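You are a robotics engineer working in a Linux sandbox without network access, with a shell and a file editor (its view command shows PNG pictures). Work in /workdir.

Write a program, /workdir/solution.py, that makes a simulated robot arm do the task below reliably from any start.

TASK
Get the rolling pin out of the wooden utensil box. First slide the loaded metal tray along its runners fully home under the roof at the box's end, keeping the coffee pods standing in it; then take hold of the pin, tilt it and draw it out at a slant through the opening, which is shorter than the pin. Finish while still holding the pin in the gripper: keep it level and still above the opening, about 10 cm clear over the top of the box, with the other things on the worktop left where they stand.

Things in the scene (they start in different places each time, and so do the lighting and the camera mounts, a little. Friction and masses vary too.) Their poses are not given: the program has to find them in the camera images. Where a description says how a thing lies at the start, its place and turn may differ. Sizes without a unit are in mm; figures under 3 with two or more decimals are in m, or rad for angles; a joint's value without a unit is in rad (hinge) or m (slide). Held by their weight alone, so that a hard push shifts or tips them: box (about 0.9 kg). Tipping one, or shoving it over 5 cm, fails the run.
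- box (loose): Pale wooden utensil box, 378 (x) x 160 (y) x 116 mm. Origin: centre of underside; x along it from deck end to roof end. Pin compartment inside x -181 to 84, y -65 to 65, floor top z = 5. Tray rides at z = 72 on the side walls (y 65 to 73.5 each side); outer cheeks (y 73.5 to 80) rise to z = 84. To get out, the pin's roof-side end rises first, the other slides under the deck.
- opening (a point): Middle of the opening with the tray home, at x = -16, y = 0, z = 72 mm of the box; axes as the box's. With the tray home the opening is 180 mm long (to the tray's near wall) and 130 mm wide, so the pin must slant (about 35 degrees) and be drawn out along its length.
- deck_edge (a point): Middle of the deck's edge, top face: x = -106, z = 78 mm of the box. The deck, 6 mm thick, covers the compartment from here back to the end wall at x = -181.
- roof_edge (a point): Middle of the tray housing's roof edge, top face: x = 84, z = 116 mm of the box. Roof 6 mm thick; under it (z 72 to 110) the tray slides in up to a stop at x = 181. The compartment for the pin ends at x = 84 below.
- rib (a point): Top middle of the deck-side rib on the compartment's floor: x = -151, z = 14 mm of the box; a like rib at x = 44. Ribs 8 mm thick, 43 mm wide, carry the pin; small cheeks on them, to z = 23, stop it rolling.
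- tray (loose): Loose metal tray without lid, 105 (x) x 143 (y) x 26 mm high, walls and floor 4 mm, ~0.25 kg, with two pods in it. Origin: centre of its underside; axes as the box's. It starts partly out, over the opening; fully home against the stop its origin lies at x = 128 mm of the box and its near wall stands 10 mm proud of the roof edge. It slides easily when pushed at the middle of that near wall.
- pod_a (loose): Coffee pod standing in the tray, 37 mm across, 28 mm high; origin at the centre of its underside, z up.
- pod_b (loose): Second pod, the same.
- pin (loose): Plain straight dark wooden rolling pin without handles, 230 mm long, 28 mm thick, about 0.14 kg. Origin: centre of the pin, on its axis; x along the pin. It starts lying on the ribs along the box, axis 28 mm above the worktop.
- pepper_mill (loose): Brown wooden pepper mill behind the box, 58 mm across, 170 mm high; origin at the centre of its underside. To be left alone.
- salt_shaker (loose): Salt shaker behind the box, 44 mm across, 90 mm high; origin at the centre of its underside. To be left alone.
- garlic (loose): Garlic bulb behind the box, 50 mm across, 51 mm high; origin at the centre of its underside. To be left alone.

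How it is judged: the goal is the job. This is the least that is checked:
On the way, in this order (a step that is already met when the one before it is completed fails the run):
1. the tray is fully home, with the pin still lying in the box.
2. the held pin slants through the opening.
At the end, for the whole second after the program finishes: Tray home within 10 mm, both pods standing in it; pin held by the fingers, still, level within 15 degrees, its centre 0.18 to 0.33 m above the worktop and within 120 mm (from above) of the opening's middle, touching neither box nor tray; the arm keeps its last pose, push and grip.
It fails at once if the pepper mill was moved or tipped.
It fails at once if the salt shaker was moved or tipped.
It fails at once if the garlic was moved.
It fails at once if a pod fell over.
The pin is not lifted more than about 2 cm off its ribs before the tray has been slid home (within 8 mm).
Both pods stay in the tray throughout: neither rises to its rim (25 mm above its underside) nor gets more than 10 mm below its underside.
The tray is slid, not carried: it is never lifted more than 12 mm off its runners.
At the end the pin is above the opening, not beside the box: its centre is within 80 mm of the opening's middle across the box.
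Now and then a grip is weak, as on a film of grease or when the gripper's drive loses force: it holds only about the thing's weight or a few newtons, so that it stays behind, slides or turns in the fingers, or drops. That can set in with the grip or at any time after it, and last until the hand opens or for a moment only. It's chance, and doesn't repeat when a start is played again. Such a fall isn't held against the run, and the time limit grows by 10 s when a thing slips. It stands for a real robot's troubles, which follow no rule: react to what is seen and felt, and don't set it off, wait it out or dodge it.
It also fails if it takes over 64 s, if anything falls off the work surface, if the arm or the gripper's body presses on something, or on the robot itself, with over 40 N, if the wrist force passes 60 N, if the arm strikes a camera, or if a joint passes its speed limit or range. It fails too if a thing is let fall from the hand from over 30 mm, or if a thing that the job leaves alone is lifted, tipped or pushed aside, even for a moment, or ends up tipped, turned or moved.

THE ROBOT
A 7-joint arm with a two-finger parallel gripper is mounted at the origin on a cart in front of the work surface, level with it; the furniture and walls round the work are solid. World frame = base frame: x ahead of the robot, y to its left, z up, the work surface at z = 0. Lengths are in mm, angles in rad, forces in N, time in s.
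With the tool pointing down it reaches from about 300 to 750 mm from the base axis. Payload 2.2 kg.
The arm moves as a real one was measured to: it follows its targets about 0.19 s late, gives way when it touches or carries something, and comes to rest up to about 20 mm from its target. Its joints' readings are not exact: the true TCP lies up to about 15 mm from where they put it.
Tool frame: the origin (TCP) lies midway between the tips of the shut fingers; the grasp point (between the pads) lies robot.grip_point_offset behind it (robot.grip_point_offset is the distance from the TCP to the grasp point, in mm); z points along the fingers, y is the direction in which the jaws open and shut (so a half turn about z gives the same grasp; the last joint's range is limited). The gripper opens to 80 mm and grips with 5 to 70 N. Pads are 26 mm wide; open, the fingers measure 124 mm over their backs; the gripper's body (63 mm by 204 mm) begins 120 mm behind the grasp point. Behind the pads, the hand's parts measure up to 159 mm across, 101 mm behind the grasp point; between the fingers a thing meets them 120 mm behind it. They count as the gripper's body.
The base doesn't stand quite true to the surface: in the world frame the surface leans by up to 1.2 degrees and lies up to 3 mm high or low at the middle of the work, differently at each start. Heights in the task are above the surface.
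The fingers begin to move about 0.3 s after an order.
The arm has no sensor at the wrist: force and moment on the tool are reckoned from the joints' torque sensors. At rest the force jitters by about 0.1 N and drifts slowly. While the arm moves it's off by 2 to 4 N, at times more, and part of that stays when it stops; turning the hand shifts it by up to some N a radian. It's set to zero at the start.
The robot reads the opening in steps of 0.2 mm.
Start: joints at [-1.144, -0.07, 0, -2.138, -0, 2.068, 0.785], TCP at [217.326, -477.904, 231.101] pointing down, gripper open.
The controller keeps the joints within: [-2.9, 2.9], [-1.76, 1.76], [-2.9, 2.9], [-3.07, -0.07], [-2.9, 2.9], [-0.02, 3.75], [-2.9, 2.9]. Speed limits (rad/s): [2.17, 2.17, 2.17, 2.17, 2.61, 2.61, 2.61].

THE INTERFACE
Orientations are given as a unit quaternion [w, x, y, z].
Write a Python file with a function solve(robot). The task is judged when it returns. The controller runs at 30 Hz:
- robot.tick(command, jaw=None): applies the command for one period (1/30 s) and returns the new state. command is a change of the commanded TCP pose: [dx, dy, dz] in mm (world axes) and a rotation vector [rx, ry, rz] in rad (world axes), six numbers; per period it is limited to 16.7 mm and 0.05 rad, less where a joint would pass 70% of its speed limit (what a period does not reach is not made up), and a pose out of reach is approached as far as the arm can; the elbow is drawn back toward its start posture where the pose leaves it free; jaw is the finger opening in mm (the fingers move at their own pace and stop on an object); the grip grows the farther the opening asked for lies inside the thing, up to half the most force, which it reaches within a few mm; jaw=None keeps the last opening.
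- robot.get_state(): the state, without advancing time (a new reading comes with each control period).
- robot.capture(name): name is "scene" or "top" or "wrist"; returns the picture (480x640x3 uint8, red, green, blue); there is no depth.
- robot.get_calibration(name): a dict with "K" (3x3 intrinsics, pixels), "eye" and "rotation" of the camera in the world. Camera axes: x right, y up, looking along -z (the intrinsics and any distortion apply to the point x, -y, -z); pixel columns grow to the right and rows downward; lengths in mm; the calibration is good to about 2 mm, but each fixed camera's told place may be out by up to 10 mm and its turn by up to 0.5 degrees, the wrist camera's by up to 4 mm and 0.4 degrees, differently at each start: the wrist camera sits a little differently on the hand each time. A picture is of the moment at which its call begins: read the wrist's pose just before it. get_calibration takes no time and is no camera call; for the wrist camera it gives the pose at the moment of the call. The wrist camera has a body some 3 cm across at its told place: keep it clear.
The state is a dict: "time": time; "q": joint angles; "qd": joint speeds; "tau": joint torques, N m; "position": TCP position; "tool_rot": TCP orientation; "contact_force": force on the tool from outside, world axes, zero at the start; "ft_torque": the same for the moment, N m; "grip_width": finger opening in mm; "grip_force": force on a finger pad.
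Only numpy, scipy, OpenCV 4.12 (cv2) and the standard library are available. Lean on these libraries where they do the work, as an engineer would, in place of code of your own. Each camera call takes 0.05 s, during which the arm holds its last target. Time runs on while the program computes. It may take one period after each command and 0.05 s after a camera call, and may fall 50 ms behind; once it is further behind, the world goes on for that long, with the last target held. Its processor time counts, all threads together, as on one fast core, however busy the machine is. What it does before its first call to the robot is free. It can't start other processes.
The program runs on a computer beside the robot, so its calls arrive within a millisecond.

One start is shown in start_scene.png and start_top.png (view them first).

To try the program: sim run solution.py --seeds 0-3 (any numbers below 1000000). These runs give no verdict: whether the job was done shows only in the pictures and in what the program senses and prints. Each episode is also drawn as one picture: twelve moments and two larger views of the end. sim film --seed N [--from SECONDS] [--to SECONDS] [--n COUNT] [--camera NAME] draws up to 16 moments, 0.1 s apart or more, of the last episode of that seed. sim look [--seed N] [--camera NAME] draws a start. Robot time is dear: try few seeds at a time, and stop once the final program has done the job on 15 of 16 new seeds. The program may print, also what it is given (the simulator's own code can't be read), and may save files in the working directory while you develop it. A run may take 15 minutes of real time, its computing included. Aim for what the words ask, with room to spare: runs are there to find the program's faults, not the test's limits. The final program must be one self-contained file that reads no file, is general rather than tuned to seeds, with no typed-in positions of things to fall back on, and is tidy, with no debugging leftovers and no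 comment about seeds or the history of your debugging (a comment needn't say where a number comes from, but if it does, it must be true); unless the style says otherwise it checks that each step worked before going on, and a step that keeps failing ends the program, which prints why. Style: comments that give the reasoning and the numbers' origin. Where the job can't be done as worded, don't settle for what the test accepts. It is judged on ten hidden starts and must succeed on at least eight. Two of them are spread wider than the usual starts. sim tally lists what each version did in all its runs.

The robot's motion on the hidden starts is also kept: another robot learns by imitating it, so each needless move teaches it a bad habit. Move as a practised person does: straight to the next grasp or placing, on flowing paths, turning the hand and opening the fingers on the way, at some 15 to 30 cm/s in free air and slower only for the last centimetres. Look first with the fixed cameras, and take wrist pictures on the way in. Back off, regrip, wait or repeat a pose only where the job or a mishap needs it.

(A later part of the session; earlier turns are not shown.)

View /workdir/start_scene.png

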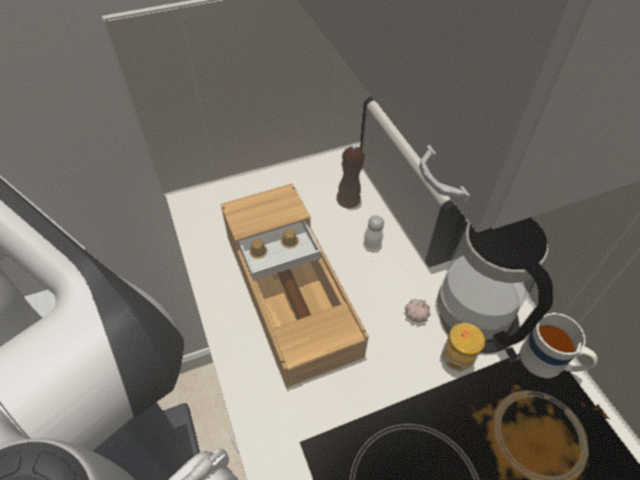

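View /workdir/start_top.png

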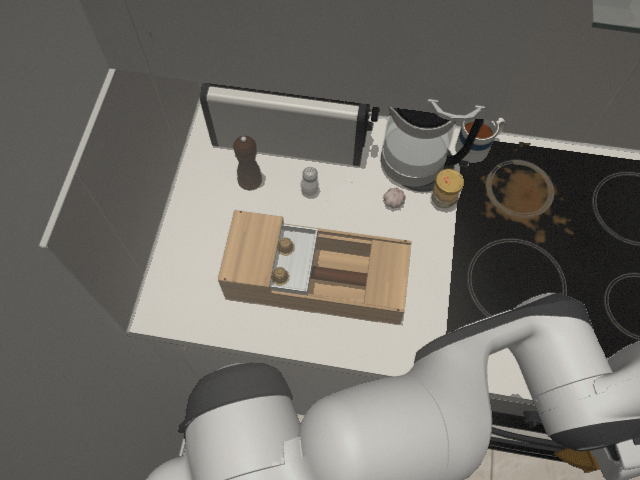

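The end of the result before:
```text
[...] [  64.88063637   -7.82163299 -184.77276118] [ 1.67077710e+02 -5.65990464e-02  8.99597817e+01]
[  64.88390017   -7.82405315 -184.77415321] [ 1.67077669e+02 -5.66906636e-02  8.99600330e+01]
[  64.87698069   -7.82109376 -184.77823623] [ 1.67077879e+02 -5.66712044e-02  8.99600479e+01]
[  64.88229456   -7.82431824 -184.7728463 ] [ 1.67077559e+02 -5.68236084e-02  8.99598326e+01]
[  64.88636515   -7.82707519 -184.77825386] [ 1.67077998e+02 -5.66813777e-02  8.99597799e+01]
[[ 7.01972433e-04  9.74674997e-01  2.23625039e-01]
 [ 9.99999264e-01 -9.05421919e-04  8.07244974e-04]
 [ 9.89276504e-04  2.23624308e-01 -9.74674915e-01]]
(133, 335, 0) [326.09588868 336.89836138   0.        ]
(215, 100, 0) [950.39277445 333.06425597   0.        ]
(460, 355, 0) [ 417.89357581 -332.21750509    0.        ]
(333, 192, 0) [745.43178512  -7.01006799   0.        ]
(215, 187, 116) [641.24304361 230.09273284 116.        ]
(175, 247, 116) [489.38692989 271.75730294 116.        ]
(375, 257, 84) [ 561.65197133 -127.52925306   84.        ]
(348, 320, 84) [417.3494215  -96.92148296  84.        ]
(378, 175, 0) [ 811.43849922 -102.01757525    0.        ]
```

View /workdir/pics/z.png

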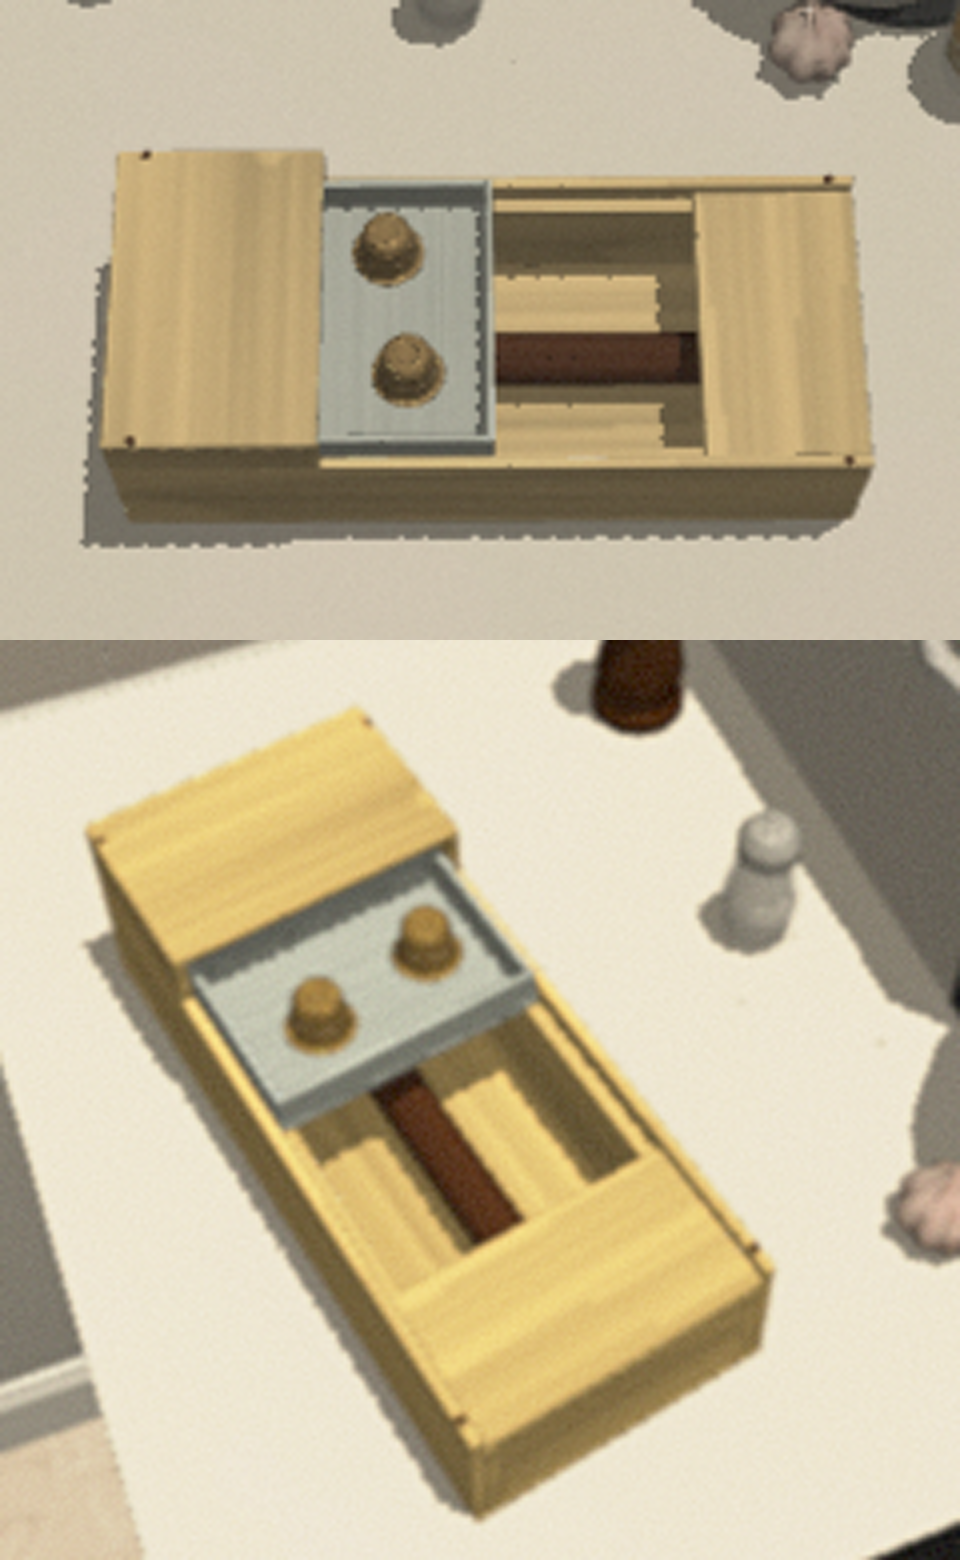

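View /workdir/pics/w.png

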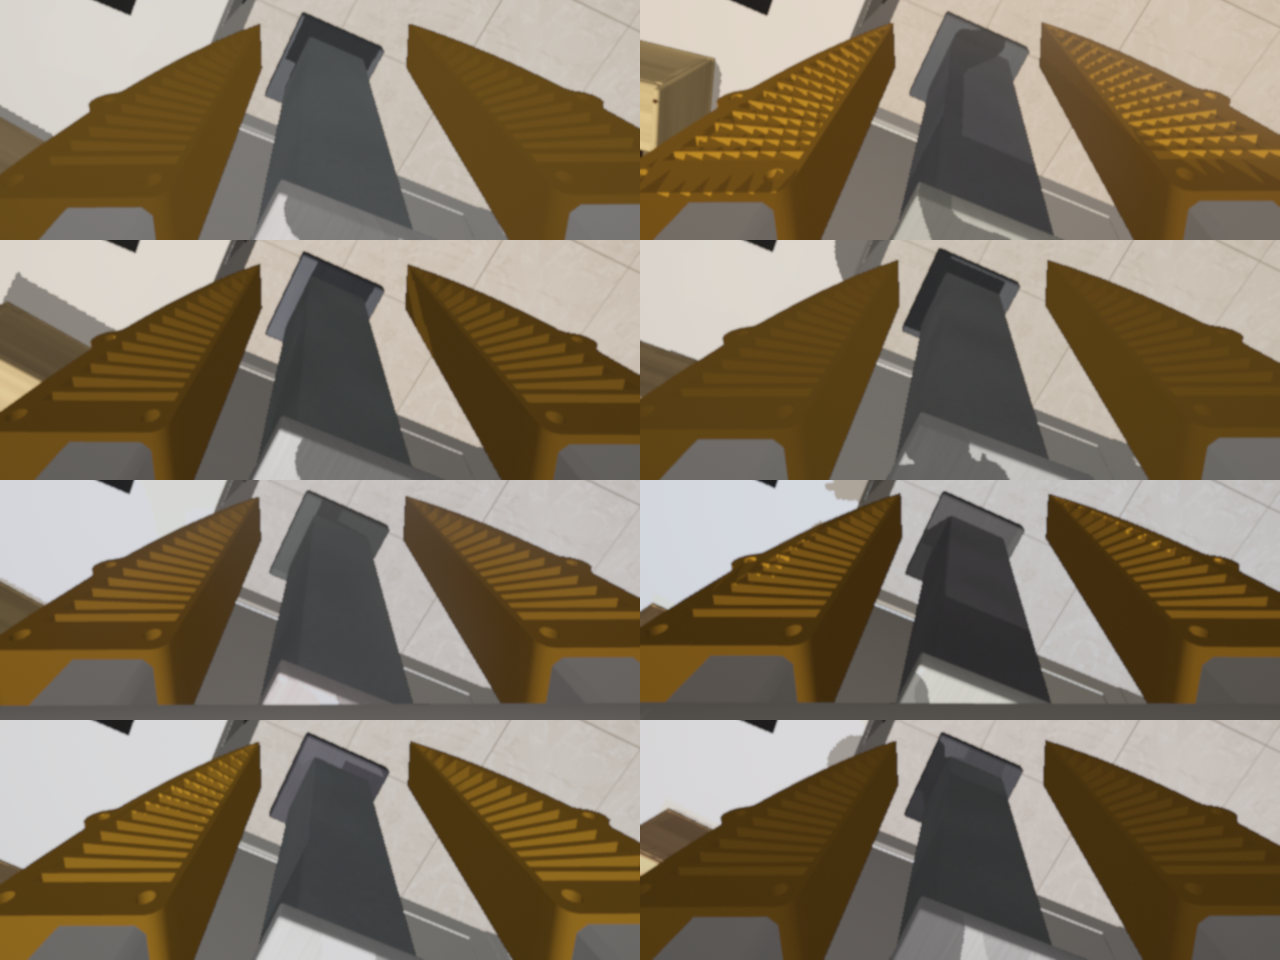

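```bash
cd /workdir; cat > per.py <<'E'
import cv2, numpy as np
from scipy.spatial.transform import Rotation
def qmat(q): return Rotation.from_quat([q[1],q[2],q[3],q[0]]).as_matrix()
def rvmat(v): return cv2.Rodrigues(np.asarray(v,float))[0]
class View:
    def __init__(s,img,K,eye,R):
        s.img=img; s.K=K; s.eye=np.array(eye,float); s.R=R
        f=cv2.GaussianBlur(img,(0,0),0.7).astype(np.float32)+6
        s.wood=(f[...,0]+f[...,1]-2*f[...,2])/(f[...,0]+f[...,1]+2*f[...,2])
    def proj(s,P):
        c=(P-s.eye)@s.R
        return c[...,:2]/c[...,2:]*s.K[0,0]+s.K[:2,2]
    def plane(s,uv,z):
        r=np.c_[(uv-s.K[:2,2])/s.K[0,0],np.ones(len(uv))]@s.R.T
        return s.eye+r*((z-s.eye[2])/r[:,2:])
def mk(d,c):
    k=d[c+'_cal']; return View(d[c],k['K'],k['eye'],qmat(k['rotation'])*[1,-1,-1])
E
cat > t1.py <<'E'
from per import *
import pickle
out=[]
for c in ('top','scene'):
  for i in (1,4,5,6):
    v=mk(pickle.load(open(f'data/seed{i}.pkl','rb')),c)
    out.append(cv2.applyColorMap(np.clip((v.wood+.1)*400,0,255).astype(np.uint8),cv2.COLORMAP_TURBO)[80:400,100:520])
cv2.imwrite('pics/z.png',np.vstack([np.hstack(out[:4]),np.hstack(out[4:])]))
E
python3 t1.py
```

View /workdir/pics/z.png

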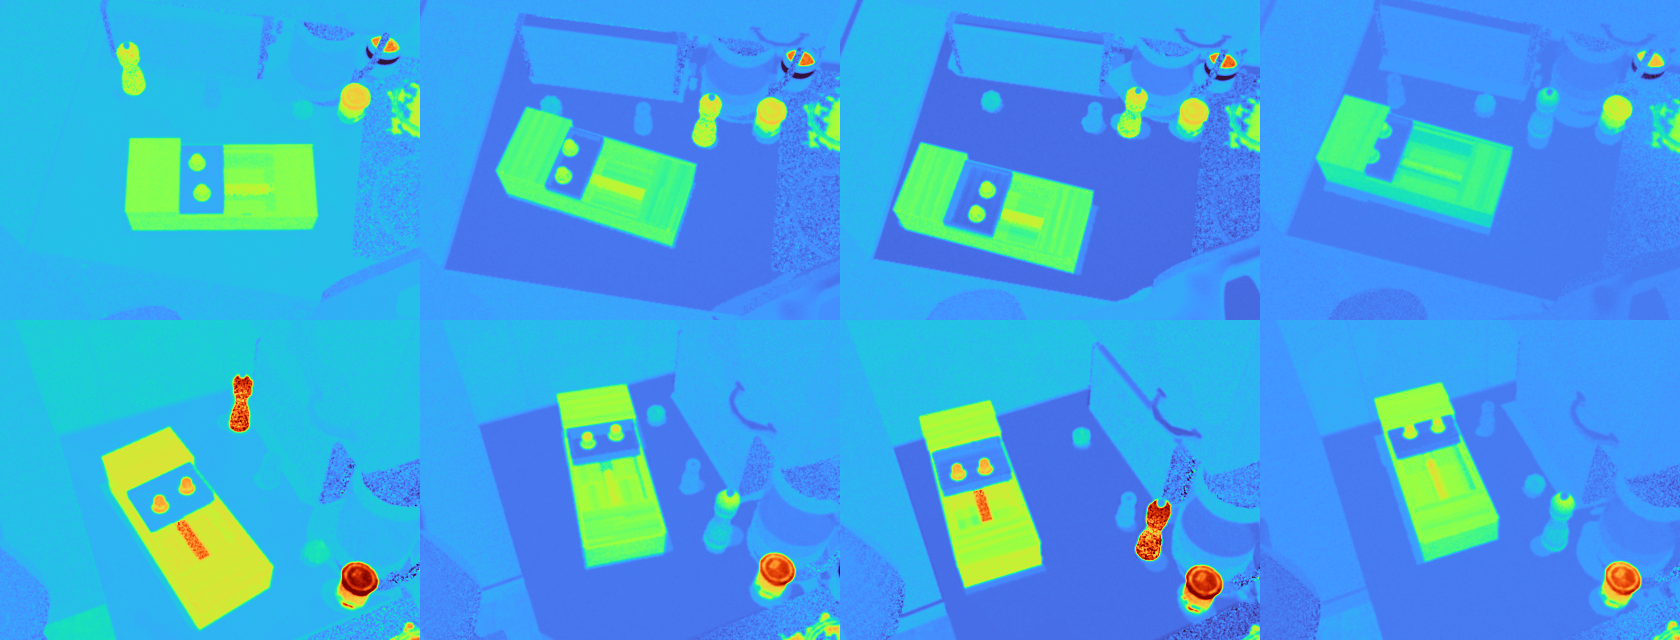

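```bash
cd /workdir; cat >> per.py <<'E'
def coarse(v):
    g=v.img.mean(2); bg=np.median(v.wood[g>np.percentile(g,80)])
    m=(v.wood>bg+0.08).astype(np.uint8)
    m=cv2.morphologyEx(m,cv2.MORPH_OPEN,np.ones((3,3)))
    cs=cv2.findContours(m,cv2.RETR_EXTERNAL,cv2.CHAIN_APPROX_SIMPLE)[0]
    c=max(cs,key=cv2.contourArea)
    P=v.plane(c[:,0].astype(float),70)[:,:2]
    (cx,cy),(w,h),a=cv2.minAreaRect(P.astype(np.float32))
    yaw=np.radians(a)+(np.pi/2 if h>w else 0)
    return np.array([cx,cy,0]),yaw,max(w,h),min(w,h)
E
cat > t1.py <<'E'
from per import *
import pickle
for i in range(8):
    print(coarse(mk(pickle.load(open(f'data/seed{i}.pkl','rb')),'top')))
E
python3 t1.py
cat > fly.py <<'E'
import numpy as np, pickle
exec(open('/workdir/per.py').read())
def solve(robot):
    d={}
    for c in ('scene','top','wrist'):
        d[c+'_cal']=robot.get_calibration(c); d[c]=robot.capture(c)
    key=int(abs(d['top_cal']['eye'][0])*1000)
    o,yaw,_,_=coarse(mk(d,'top'))
    if np.sin(yaw)<0: yaw+=np.pi
    B=rvmat([0,0,yaw]); s=robot.get_state(); d['state']=s
    p=s['position'].copy(); R=qmat(s['tool_rot']); log=[]; shots=[]
    def go(p1,R1,T,jaw,hold=0.6,rv=None):
        nonlocal p,R
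        p0,R0=p.copy(),R.copy(); n=int(T*30)
        rv=Rotation.from_matrix(R1@R0.T).as_rotvec() if rv is None else rv
        for i in range(1,n+1+int(hold*30)):
            u=min(i/n,1); u=u*u*(3-2*u)
            pn=p0+(p1-p0)*u; Rn=rvmat(rv*u)@R0
            s=robot.tick(np.r_[pn-p,Rotation.from_matrix(Rn@R.T).as_rotvec()],jaw); p,R=pn,Rn
            log.append((p.copy(),R.copy(),s))
        k=robot.get_calibration('wrist'); shots.append(dict(wrist_cal=k,state=robot.get_state(),wrist=robot.capture('wrist')))
    Rd=B@np.diag([1,-1,-1.]); y0=np.arctan2(R[1,0],R[0,0])
    go(o+B@[-100,0,220],Rd,3.5,0,rv=np.array([0,0,yaw-y0]))
    go(o+B@[-70,0,150],Rd,1,0)
    go(o+B@[0,0,150],Rd,1.5,50)
    go(o+B@[-50,0,190],rvmat(B@[0,-.5,0])@Rd,2,28)
    d['log']=log; d['shots']=shots
    pickle.dump(d,open('data/f%d.pkl'%key,'wb'))
E
sim run fly.py --seeds 0-1
```

```text
(array([528.24810791,  80.80245972,   0.        ]), np.float64(1.3615413736191195), 402.6820983886719, 201.00425720214844)
(array([493.42486572, -26.68818665,   0.        ]), np.float64(1.742018776311793), 384.3823547363281, 199.41973876953125)
(array([506.91079712,  16.67402649,   0.        ]), np.float64(1.397669417492971), 397.3802185058594, 202.2859649658203)
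(array([518.78839111,  54.73634338,   0.        ]), np.float64(1.6040113842624732), 389.7655029296875, 205.63340759277344)
(array([537.92401123,  58.60993958,   0.        ]), np.float64(1.393854306073378), 395.5915222167969, 209.0096893310547)
(array([449.97528076,  97.41470337,   0.        ]), np.float64(1.4724360672002916), 396.7042236328125, 197.71153259277344)
(array([524.47033691, 111.30241394,   0.        ]), np.float64(1.520976971756948), 398.554443359375, 204.6521453857422)
(array([450.91397095,  34.21263123,   0.        ]), np.float64(1.4559590895359713), 395.7768249511719, 199.28558349609375)
seed 0: ran (12.12 s, 0.07 s of it while the program computed)
  peaks (forces smoothed over 0.04 s; joint_speed as a share of its limit): {'wrist_N': 0.57, 'joint_speed': 0.22}
seed 1: ran (12.05 s)
  peaks (forces smoothed over 0.04 s; joint_speed as a share of its limit): {'wrist_N': 0.7, 'joint_speed': 0.32}
seed 0 drawn, picture: /workdir/pics/film_10_0.png
seed 1 drawn, picture: /workdir/pics/film_10_1.png
2 run
```

```bash
cd /workdir; cat > t2.py <<'E'
from per import *
import pickle
np.set_printoptions(precision=1,suppress=True,linewidth=200)
rows=[]
for k in (5896,21264):
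    d=pickle.load(open(f'data/f{k}.pkl','rb'))
    rows+= [np.hstack([s['wrist'][:,:,::-1] for s in d['shots'][j:j+2]]) for j in (0,2)]
    for p,R,s in d['log'][::6 if k==5896 else 100]:
        print('%.2f'%s['time'],p,s['position']-p,np.degrees(Rotation.from_matrix(qmat(s['tool_rot'])@R.T).as_rotvec()),s['contact_force'],'%.1f'%s['grip_width'],s['grip_force'])
cv2.imwrite('pics/z.png',np.vstack(rows))
E
python3 t2.py
```

View /workdir/pics/z.png

View /workdir/pics/film_10_0.png

```text
0.18 [ 217.3 -477.5  229.2] [-0.1 -0.1  0. ] [ 0.  0. -0.] [0. 0. 0.] 80.6 0.0
0.38 [ 220.9 -471.8  229.1] [-3.7 -5.9  0.1] [ 0.   0.  -1.8] [-0.1 -0.2 -0. ] 80.6 0.0
0.58 [ 229.4 -458.2  228.8] [ -9.1 -16.6  -0.9] [ 0.1  0.1 -4.9] [-1.5  0.2 -1.2] 71.2 0.0
0.78 [ 242.3 -437.8  228.4] [-11.3 -25.8  -4.2] [ 0.6  0.4 -7.1] [-2.   1.  -0.1] 51.5 0.0
0.98 [ 258.7 -411.7  227.9] [-13.4 -31.7  -4.5] [ 0.7  0.6 -8.8] [-1.3  0.3 -0.4] 31.5 0.0
1.18 [ 278.2 -380.9  227.3] [-16.1 -35.8  -3.1] [  0.7   0.9 -10.2] [-3.   0.7 -0.5] 11.6 0.0
1.38 [ 299.9 -346.3  226.6] [-18.3 -38.3  -2.3] [  0.6   1.2 -11.3] [-3.5  0.8 -1.5] 0.5 0.0
1.58 [ 323.4 -309.1  225.8] [-19.6 -39.5  -1.8] [  0.7   1.2 -12.1] [-4.2 -0.6 -0.4] 0.5 0.0
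1.78 [ 347.8 -270.3  225.1] [-20.3 -40.   -1.6] [  0.6   1.2 -12.7] [-6.7 -1.5  0.9] 0.5 0.0
1.98 [ 372.7 -230.9  224.3] [-20.9 -39.6  -1.3] [  0.5   1.2 -12.9] [-6.6 -2.5 -1. ] 0.5 0.0
2.18 [ 397.3 -191.9  223.5] [-21.1 -38.5  -1.2] [  0.3   1.2 -12.8] [-7.8 -3.8  0.2] 0.5 0.0
2.38 [ 420.9 -154.3  222.7] [-21.9 -36.5  -0.7] [  0.1   1.1 -12.4] [-8.5 -4.3 -1. ] 0.5 0.0
2.58 [ 443.  -119.3  222. ] [-25.1 -33.2   0.1] [ -0.3   0.7 -11.7] [-7.4 -5.7 -0.4] 0.5 0.0
2.78 [462.9 -87.8 221.4] [-27.7 -29.4  -0.2] [ -0.5   0.5 -10.7] [-8.5 -7.1 -1.2] 0.5 0.0
2.98 [479.9 -60.8 220.9] [-26.  -25.   -0.2] [-0.3  0.3 -9.5] [-8.6 -8.2 -1. ] 0.5 0.0
3.18 [493.4 -39.4 220.4] [-22.5 -19.1  -0.7] [ 0.2  0.3 -8. ] [ -7.8 -10.   -0.3] 0.5 0.0
3.38 [502.7 -24.6 220.2] [-18.1 -11.9  -1.2] [ 0.6  0.3 -6.1] [-6.6 -9.7 -0.2] 0.5 0.0
3.58 [507.2 -17.5 220. ] [-12.7  -3.5  -1.8] [ 0.9  0.3 -3.9] [ -6.9 -10.1  -0.8] 0.5 0.0
3.78 [507.5 -17.  220. ] [-7.9  3.6 -2.4] [ 0.9  0.3 -1.9] [ -6.7 -10.7  -0.9] 0.5 0.0
3.98 [507.5 -17.  220. ] [-6.7  4.1 -2.6] [ 0.9  0.3 -1.5] [ -7.3 -10.8  -0.4] 0.5 0.0
4.18 [507.5 -17.  220. ] [-6.6  3.3 -2.4] [ 0.9  0.3 -1.4] [ -7.2 -10.1  -0.6] 0.5 0.0
4.43 [507.8 -15.6 216.6] [-6.9  2.1  1.2] [ 1.   0.3 -1.3] [ -7.  -10.1  -1. ] 0.5 0.0
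4.63 [509.1  -9.4 201.9] [-7.9 -2.3 13.4] [ 1.   0.5 -1.1] [ -7.9 -10.7  -0.1] 0.5 0.0
4.83 [510.9  -0.9 181.5] [-5.2 -4.8 22.2] [ 1.1  0.5 -0.4] [ -6.4 -10.8  -0. ] 0.5 0.0
5.03 [512.6   7.2 162.3] [-4.2 -4.6 20.1] [1.3 0.6 0.5] [ -5.9 -11.    0.5] 0.5 0.0
5.23 [513.6  12.  150.9] [-3.8 -1.6 11.2] [1.4 0.8 0.8] [ -6.1 -10.6  -0.5] 0.5 0.0
5.43 [513.7  12.3 150. ] [-3.1  2.6  0.8] [1.4 0.9 0.8] [ -6.4 -11.6  -0.9] 0.5 0.0
5.63 [513.7  12.3 150. ] [-2.6  2.7 -0.4] [1.4 0.9 0.8] [ -6.8 -11.1  -0.6] 0.5 0.0
5.83 [513.7  12.3 150. ] [-2.5  2.3 -0.4] [1.4 0.9 0.7] [ -6.5 -11.1  -0.8] 0.5 0.0
6.08 [514.   13.9 150. ] [-2.8  0.9 -0.4] [1.4 0.9 0.8] [ -6.4 -10.9  -1. ] 0.5 0.0
6.28 [515.5  21.  150. ] [-4.3 -4.4 -0.3] [1.4 0.9 0.8] [ -6.2 -11.2  -1.5] 1.5 0.0
6.48 [517.9  32.1 150. ] [-6.6 -8.3 -0.2] [1.4 0.8 0.8] [ -6.5 -11.1  -0. ] 19.6 0.0
6.68 [520.7  45.4 150. ] [ -9.4 -10.3  -0.2] [1.3 0.7 0.8] [ -6.7 -10.1  -0.9] 39.4 0.0
6.88 [523.6  58.9 150. ] [-11.7 -11.2  -0.6] [1.3 0.7 0.8] [ -6.3 -10.1  -0.7] 49.8 0.0
7.08 [526.1  70.5 150. ] [-11.4 -10.1  -0.5] [1.2 0.6 0.8] [ -6.8 -10.6  -0.7] 50.0 0.0
7.28 [527.7  78.5 150. ] [-10.1  -6.8  -0.8] [1.2 0.6 0.8] [ -5.7 -10.9  -0.9] 50.0 0.0
7.48 [528.2  80.8 150. ] [-8.5 -1.3 -1.1] [1.3 0.5 0.8] [ -5.5 -11.4  -1.2] 50.0 0.0
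7.68 [528.2  80.8 150. ] [-7.6  1.7 -1.4] [1.3 0.5 0.8] [ -5.5 -10.1  -0.9] 50.0 0.0
7.88 [528.2  80.8 150. ] [-7.4  1.3 -1.4] [1.3 0.5 0.8] [ -5.4 -10.3  -0.7] 50.0 0.0
8.13 [528.2  80.8 150. ] [-7.3  1.  -1.4] [1.2 0.5 0.8] [ -5.2 -10.1  -0.9] 50.0 0.0
8.33 [527.9  79.  151.5] [-6.9  2.5 -2.9] [0.2 0.7 0.7] [ -5.7 -10.5   0.1] 50.0 0.0
8.53 [527.   74.9 154.8] [-5.1  2.1 -6.1] [-2.1  1.2  0.1] [-5.9 -9.7 -0.9] 40.8 0.0
8.73 [525.8  69.2 159.5] [-1.2  5.3 -9.9] [-3.3  1.7 -0.6] [-6.2 -9.9 -1.1] 28.4 0.0
8.93 [524.3  62.4 165. ] [  3.5   8.6 -11.4] [-3.8  2.1 -0.6] [ -7.2 -10.4  -1.3] 28.1 0.0
9.13 [522.8  55.1 171. ] [  6.3   8.9 -11.1] [-3.9  2.1 -0.6] [-6.9 -9.6 -1.7] 28.1 0.0
9.33 [521.3  47.9 176.9] [  8.4   7.1 -11.1] [-4.   1.7 -0.7] [-6.  -9.4 -2.1] 28.1 0.0
9.53 [519.9  41.4 182.2] [ 10.2   4.5 -11.7] [-4.   1.1 -0.9] [ -5.8 -10.3  -2.5] 28.1 0.0
9.73 [518.8  36.2 186.5] [  9.5   2.4 -11.4] [-3.5  1.  -0.9] [ -5.9 -10.2  -2.9] 28.1 0.0
9.93 [518.1  32.9 189.2] [  8.6  -0.1 -10.1] [-2.7  0.9 -0.9] [ -7.  -10.4  -1.8] 28.1 0.0
10.13 [517.9  31.9 190. ] [ 7.4 -2.6 -8.8] [-1.6  0.7 -0.9] [-5.4 -8.7 -2.6] 28.1 0.0
10.33 [517.9  31.9 190. ] [ 7.  -3.3 -8.3] [-1.1  0.6 -0.8] [-5.8 -9.8 -3.1] 28.1 0.0
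10.53 [517.9  31.9 190. ] [ 6.9 -3.1 -8.2] [-1.1  0.6 -0.8] [-6.1 -9.4 -3.1] 28.1 0.0
0.18 [ 217.3 -477.5  229.2] [-0.1 -0.1  0. ] [ 0. -0. -0.] [-0.  0.  0.] 80.6 0.0
3.52 [ 509.2 -126.7  220. ] [-14.2  -4.9  -2.2] [ 0.5  0.5 -5. ] [-2.7  9.7 -0.3] 0.5 0.0
6.95 [496.5 -44.6 150. ] [  4.7 -13.   -5.5] [1.1 1.4 1. ] [-3.4  8.4  1.1] 50.0 0.0
10.33 [501.9 -76.  190. ] [-2.8 -2.2 -5.7] [-1.3  0.2 -1. ] [-3.1  5.9  1.4] 28.1 0.0
```

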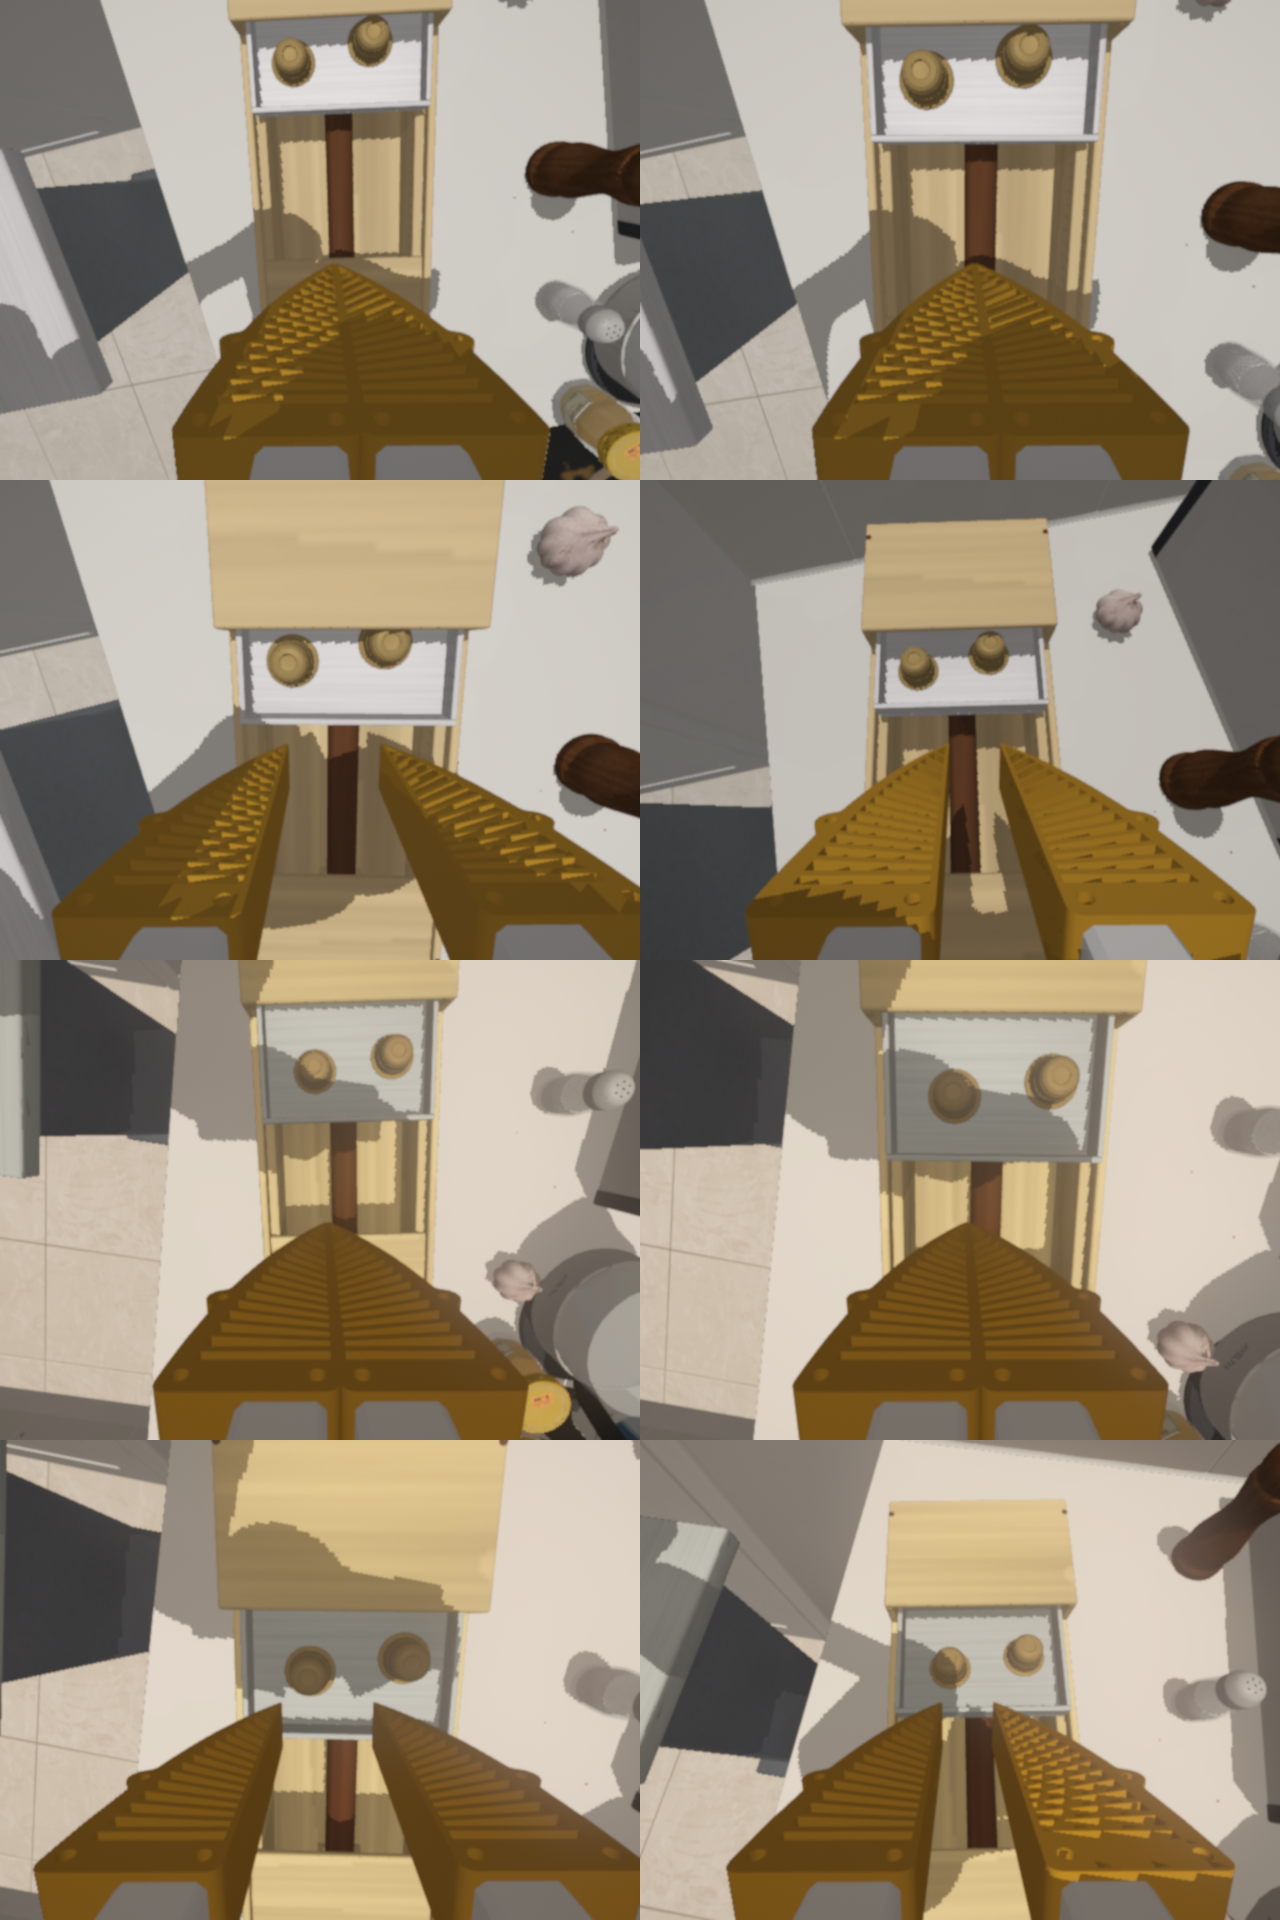

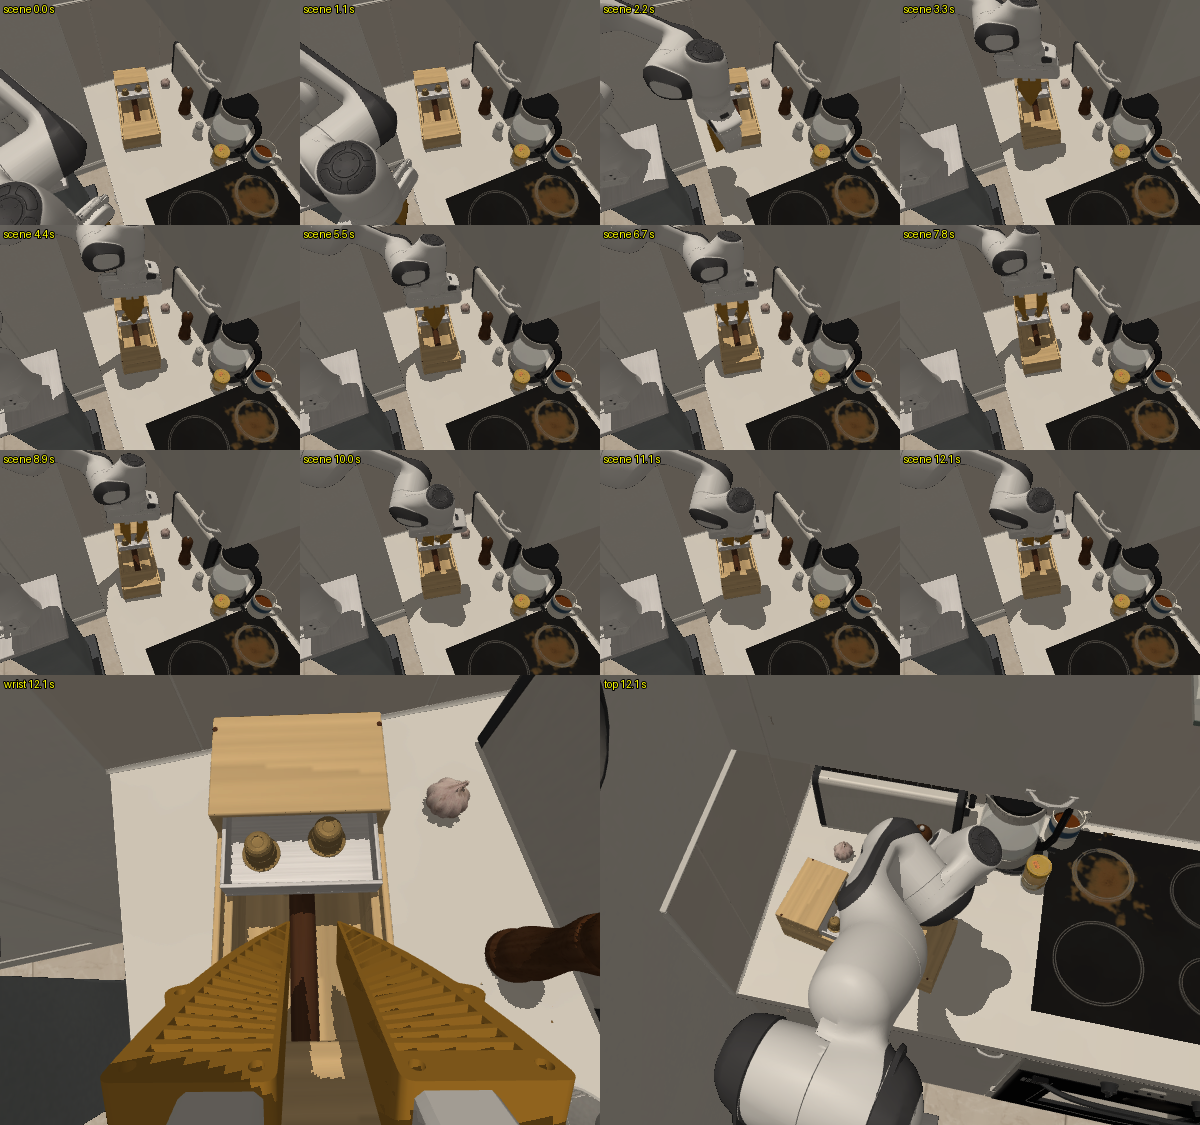

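```bash
cd /workdir; cat > kin.py <<'E'
import numpy as np
DH=[(0,333,0),(0,0,-1),(0,316,1),(82.5,0,1),(-82.5,384,-1),(0,0,1),(88,0,1)]
def fk(q):
    T=np.eye(4); ax=[];og=[]
    for (a,d,s),t in zip(DH,q):
        al=s*np.pi/2; ca,sa,c,sn=np.cos(al),np.sin(al),np.cos(t),np.sin(t)
        T=T@np.array([[c,-sn,0,a],[sn*ca,c*ca,-sa,-d*sa],[sn*sa,c*sa,ca,d*ca],[0,0,0,1]])
        ax.append(T[:3,2]);og.append(T[:3,3])
    return T,np.array(ax),np.array(og)
def jac(q,p):
    T,ax,og=fk(q); return np.vstack([np.cross(ax,p-og).T,ax.T])
E
cat > t3.py <<'E'
from per import *; from kin import *
import pickle
np.set_printoptions(precision=3,suppress=True,linewidth=200)
for k in (5896,21264):
    d=pickle.load(open(f'data/f{k}.pkl','rb')); L=d['log']
    for p,R,s in L[::100]:
        T=fk(s['q'])[0]; print(T[:3,:3].T@(s['position']-T[:3,3]))
    A=[];b=[]
    W=np.array([1,1,1,300,300,300.])
    for i,(p,R,s) in enumerate(L):
        J=jac(s['q'],s['position']); e=np.r_[p-s['position'],Rotation.from_matrix(R@qmat(s['tool_rot']).T).as_rotvec()]
        qd=s['qd']
        if k==5896 and i%6==0:
            J6=J[:,[0,1,3,4,5,6]]
            print('%.2f'%s['time'],qd,np.linalg.solve(J6,e)*1000)
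        if np.sum(abs(qd)>0.01)>=5:
            A.append(np.c_[J*qd,J*np.tanh(qd/0.01)]*W[:,None]); b.append(e*W)
    A=np.vstack(A);b=np.hstack(b);x=np.linalg.lstsq(A,b,rcond=None)[0]; print(x[:7],x[7:]*1000,np.std(A@x-b))
E
python3 t3.py
cat > path.py <<'E'
import numpy as np
from scipy.optimize import minimize
np.set_printoptions(precision=1,suppress=True,linewidth=200)
def clr(xl,zl,th):
    a=np.array([np.cos(th),np.sin(th)]);n=np.array([-a[1],a[0]]);L=np.array([xl,zl]);c=L+115*a
    def pt(p):
        q=np.abs([(p-c)@a,(p-c)@n])-[115,14]; return np.linalg.norm(np.maximum(q,0))+min(q.max(),0)
    cs=[c+i*115*a+j*14*n for i in(-1,1) for j in (-1,1)]
    def rect(x0,x1,z0,z1):
        m=min(pt(np.array(p,float)) for p in[(x0,z0),(x1,z0),(x0,z1),(x1,z1)])
        for p in cs:
            q=np.abs(p-[(x0+x1)/2,(z0+z1)/2])-[(x1-x0)/2,(z1-z0)/2]; m=min(m,np.linalg.norm(np.maximum(q,0))+min(q.max(),0))
        return m
    return np.array([rect(-189,-106,72,78),rect(74,181,72,98),rect(84,189,110,116),rect(-155,-147,0,14),rect(-189,189,-50,5),rect(-250,-181,0,72)])
if __name__=='__main__':
  for t in range(4,40,2):
    best=max(((clr(x,z,np.radians(t))+[0,0,0,2,2,0]).min(),x,z) for x in range(-175,-100) for z in range(22,52))
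    print(t,best,clr(best[1],best[2],np.radians(t)))
E
python3 path.py
```

```text
[ -0.   -0.  312.3]
[  0.   -0.  312.3]
[  0.   -0.  312.3]
[  0.   -0.  312.3]
0.18 [-0.     0.     0.001  0.001  0.     0.    -0.   ] [ 0.233 -0.237 -0.281 -0.002  0.046 -0.44 ]
0.38 [ 0.001 -0.001 -0.    -0.    -0.001 -0.     0.   ] [ 11.061 -11.139 -13.265  -0.081   2.127 -20.799]
0.58 [ 0.06  -0.     0.03  -0.034  0.     0.001 -0.154] [ 29.162 -36.476 -40.591  -0.159   6.977 -56.513]
0.78 [ 0.11  -0.082  0.074 -0.121 -0.001  0.    -0.287] [ 41.441 -66.613 -68.653   1.07   13.554 -83.162]
0.98 [ 0.161 -0.187  0.091 -0.2   -0.     0.001 -0.393] [  52.073  -81.339  -84.04     4.442   19.444 -104.478]
1.18 [ 0.216 -0.225  0.103 -0.235 -0.001 -0.    -0.472] [  63.098  -84.254  -88.339   10.274   23.481 -120.655]
1.38 [ 0.273 -0.22   0.111 -0.23   0.042 -0.    -0.538] [  74.007  -81.702  -85.034   13.916   25.519 -131.152]
1.58 [ 0.328 -0.197  0.114 -0.201  0.053  0.009 -0.573] [  84.127  -74.362  -75.927   13.863   25.505 -135.954]
1.78 [ 0.374 -0.151  0.117 -0.154  0.056  0.009 -0.583] [  92.15   -62.022  -62.072   13.005   23.894 -136.998]
1.98 [ 0.403 -0.089  0.116 -0.089  0.05   0.013 -0.582] [  96.84   -45.595  -45.221   11.4     22.552 -135.274]
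2.18 [ 0.413 -0.012  0.108 -0.019  0.036  0.018 -0.569] [  97.316  -27.239  -27.379    9.1     21.655 -131.647]
2.38 [ 0.403 -0.     0.101 -0.001  0.022  0.033 -0.551] [  93.599   -4.543   -6.471    6.103   20.007 -126.183]
2.58 [ 0.377  0.016  0.088  0.     0.003  0.057 -0.524] [  85.91    28.285   24.154    2.66    14.994 -118.405]
2.78 [ 0.336  0.13   0.068  0.117 -0.001  0.029 -0.488] [  74.741   53.866   50.636   -1.978    8.935 -108.486]
2.98 [ 0.288  0.195  0.047  0.184  0.001  0.008 -0.439] [ 62.376  60.292  58.588  -9.31    5.908 -95.207]
3.18 [ 0.242  0.196  0.023  0.188 -0.    -0.001 -0.371] [ 49.084  56.008  57.146 -17.441   3.884 -78.125]
3.38 [ 0.19   0.163 -0.     0.16  -0.001 -0.001 -0.282] [ 34.679  46.116  49.859 -24.36    1.854 -57.516]
3.58 [ 0.119  0.112  0.     0.11  -0.02   0.001 -0.161] [ 18.089  31.493  36.994 -27.055   0.314 -34.766]
3.78 [ 0.066  0.045 -0.024  0.042 -0.019 -0.    -0.035] [  2.433  16.436  22.848 -23.319  -0.081 -17.843]
3.98 [ 0.067  0.005 -0.076  0.003 -0.012 -0.    -0.012] [  1.048  12.615  19.225 -21.974  -0.059 -12.721]
4.18 [ 0.071  0.    -0.072 -0.001 -0.009  0.001 -0.   ] [  2.696  12.857  19.046 -21.995   0.024 -10.352]
4.43 [ 0.049  0.003 -0.047  0.    -0.005  0.    -0.   ] [  5.695  17.291  14.475 -22.721   8.847  -5.631]
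4.63 [ 0.073  0.073 -0.036  0.    -0.004  0.067 -0.   ] [ 15.914  30.189  -4.884 -24.945  43.686   8.858]
4.83 [ 0.091  0.165 -0.016 -0.057 -0.005  0.217  0.001] [ 21.89   32.962 -25.295 -28.237  67.161  28.296]
5.03 [ 0.097  0.184 -0.014 -0.098 -0.014  0.264  0.03 ] [ 21.813  28.59  -25.232 -31.731  65.563  46.716]
5.23 [ 0.093  0.145 -0.023 -0.063 -0.022  0.195  0.067] [ 15.181  15.893 -16.127 -31.927  46.564  47.192]
5.43 [ 0.066  0.054 -0.047 -0.005 -0.006  0.05   0.02 ] [  6.358  -2.647  -9.178 -30.277  23.267  39.722]
5.63 [ 0.047 -0.001 -0.055  0.001  0.     0.003  0.   ] [  6.134  -5.5    -9.066 -30.223  19.965  39.073]
5.83 [ 0.048 -0.001 -0.048 -0.001  0.001  0.    -0.001] [  6.912  -5.487  -9.073 -30.291  19.633  39.148]
6.08 [ 0.034 -0.001 -0.032 -0.001 -0.     0.001  0.   ] [  9.663  -4.499  -7.893 -30.479  19.457  42.259]
6.28 [ 0.06  -0.001 -0.017 -0.    -0.     0.003  0.043] [ 20.029   0.166  -2.243 -31.127  18.373  53.128]
6.48 [ 0.098  0.001  0.001  0.    -0.004  0.008  0.098] [ 27.168   8.171   7.513 -32.021  15.566  61.013]
6.68 [ 0.121  0.006  0.001  0.    -0.007  0.016  0.125] [ 30.248  18.399  20.405 -32.909  11.059  64.979]
6.88 [ 0.125  0.038 -0.     0.044 -0.01  -0.001  0.132] [ 30.639  25.971  31.06  -33.37    6.705  65.761]
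7.08 [ 0.115  0.057  0.001  0.066 -0.011  0.     0.123] [ 27.767  26.99   32.941 -33.446   3.727  62.786]
7.28 [ 0.091  0.052  0.002  0.059 -0.008 -0.     0.095] [ 21.161  23.65   30.212 -33.119   1.279  55.996]
7.48 [ 0.051  0.033  0.     0.036 -0.003 -0.001  0.049] [ 10.808  17.497  23.932 -32.495   0.156  45.625]
7.68 [ 0.024  0.008 -0.018  0.007 -0.    -0.001  0.004] [  5.453  13.738  20.042 -32.303  -0.058  40.694]
7.88 [ 0.033 -0.    -0.039  0.001  0.    -0.001 -0.   ] [  6.196  13.3    19.526 -31.865  -0.059  40.316]
8.13 [ 0.035 -0.001 -0.035 -0.     0.001 -0.    -0.   ] [  6.309  13.057  19.275 -30.717   0.058  39.281]
8.33 [ 0.021  0.    -0.036  0.    -0.001  0.001 -0.   ] [-4.286  4.622 11.19  -6.618  5.532 12.574]
8.53 [-0.001  0.001 -0.075 -0.001  0.089  0.021 -0.001] [-20.174 -14.057  -6.658  44.798  16.742 -47.173]
8.73 [ 0.    -0.006 -0.139 -0.     0.339  0.028 -0.338] [-34.226 -37.673 -29.286  75.509  22.675 -95.55 ]
8.93 [-0.048 -0.06  -0.148 -0.024  0.44  -0.    -0.479] [ -43.142  -54.394  -48.909   89.295   23.886 -115.104]
9.13 [-0.093 -0.098 -0.146 -0.083  0.481 -0.    -0.544] [ -45.992  -55.419  -51.058   95.257   13.013 -122.026]
9.33 [-0.095 -0.08  -0.145 -0.083  0.469 -0.001 -0.536] [ -45.866  -48.546  -40.471   93.718  -10.725 -119.489]
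9.53 [-0.093 -0.046 -0.136 -0.044  0.41  -0.095 -0.477] [ -44.63   -41.322  -27.92    84.408  -36.338 -108.847]
9.73 [-0.093 -0.021 -0.113 -0.008  0.321 -0.148 -0.384] [-38.757 -34.881 -21.134  67.617 -41.569 -89.421]
9.93 [-0.078 -0.005 -0.073 -0.001  0.217 -0.123 -0.265] [-27.789 -30.319 -17.905  46.829 -36.764 -64.439]
10.13 [-0.05  -0.    -0.019 -0.001  0.095 -0.061 -0.121] [-12.824 -28.538 -16.48   23.494 -25.567 -35.693]
10.33 [ 0.001  0.     0.    -0.001  0.01  -0.006 -0.008] [ -7.158 -28.332 -16.342  14.825 -20.385 -24.725]
10.53 [-0.    -0.     0.    -0.001  0.002 -0.002 -0.002] [ -7.157 -28.264 -16.337  14.048 -19.681 -24.116]
[0.163 0.194 0.232 0.209 0.181 0.278 0.216] [-0.153 10.531  2.208  7.032 14.141 11.277 15.535] 3.245827170185454
[ -0.   -0.  312.3]
[  0.   -0.  312.3]
[  0.   -0.  312.3]
[  0.   -0.  312.3]
[0.166 0.242 0.209 0.258 0.199 0.198 0.198] [ 2.389  1.547  2.965  1.871  8.177 15.593 20.014] 3.0858261107289358
4 (np.float64(12.888507250467045), -167, 39) [14.7 12.9 46.8 11.8 20.  13. ]
6 (np.float64(12.536601514252851), -167, 38) [13.4 13.2 41.5 11.1 19.1 12.5]
8 (np.float64(12.307069691616835), -166, 37) [12.3 12.5 36.3 10.3 18.1 13.1]
10 (np.float64(11.207836626090604), -165, 36) [11.2 11.6 32.1  9.4 17.2 13.6]
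12 (np.float64(10.132583159720774), -164, 35) [10.1 10.5 29.2  8.4 16.3 14.1]
14 (np.float64(9.099367794717605), -162, 34) [ 9.3  9.4 27.1  7.1 15.4 15.6]
16 (np.float64(8.05908408505973), -165, 32) [ 8.2 14.1 30.9  6.1 13.5 12.1]
18 (np.float64(7.331337422388675), -157, 33) [ 7.3  7.9 23.   5.7 14.7 19.7]
20 (np.float64(6.844303308997283), -154, 32) [ 7.2  7.1 20.3  4.8 13.8 22.2]
22 (np.float64(7.593922743508585), -147, 32) [ 7.7  7.6 13.4  7.3 14.  28.8]
24 (np.float64(10.434949375989007), -144, 28) [10.7 10.7 12.3  8.4 10.2 31.3]
26 (np.float64(11.14017329614451), -140, 27) [11.5 16.  11.1 12.   9.4 34.9]
28 (np.float64(11.638733699975013), -136, 27) [11.6 21.9 12.3 15.8  9.6 38.4]
30 (np.float64(14.44486372867091), -108, 38) [14.4 25.  14.5 45.8 20.9 66. ]
32 (np.float64(17.67463558371521), -107, 34) [17.7 27.6 17.7 44.5 17.1 66.6]
34 (np.float64(19.470354701890273), -101, 35) [19.5 31.6 22.3 49.9 18.4 72.2]
36 (np.float64(19.673762078750734), -101, 34) [19.7 37.1 28.4 49.  17.7 71.8]
38 (np.float64(19.022716013683734), -101, 34) [19.  43.3 35.3 48.6 18.  71.4]
```

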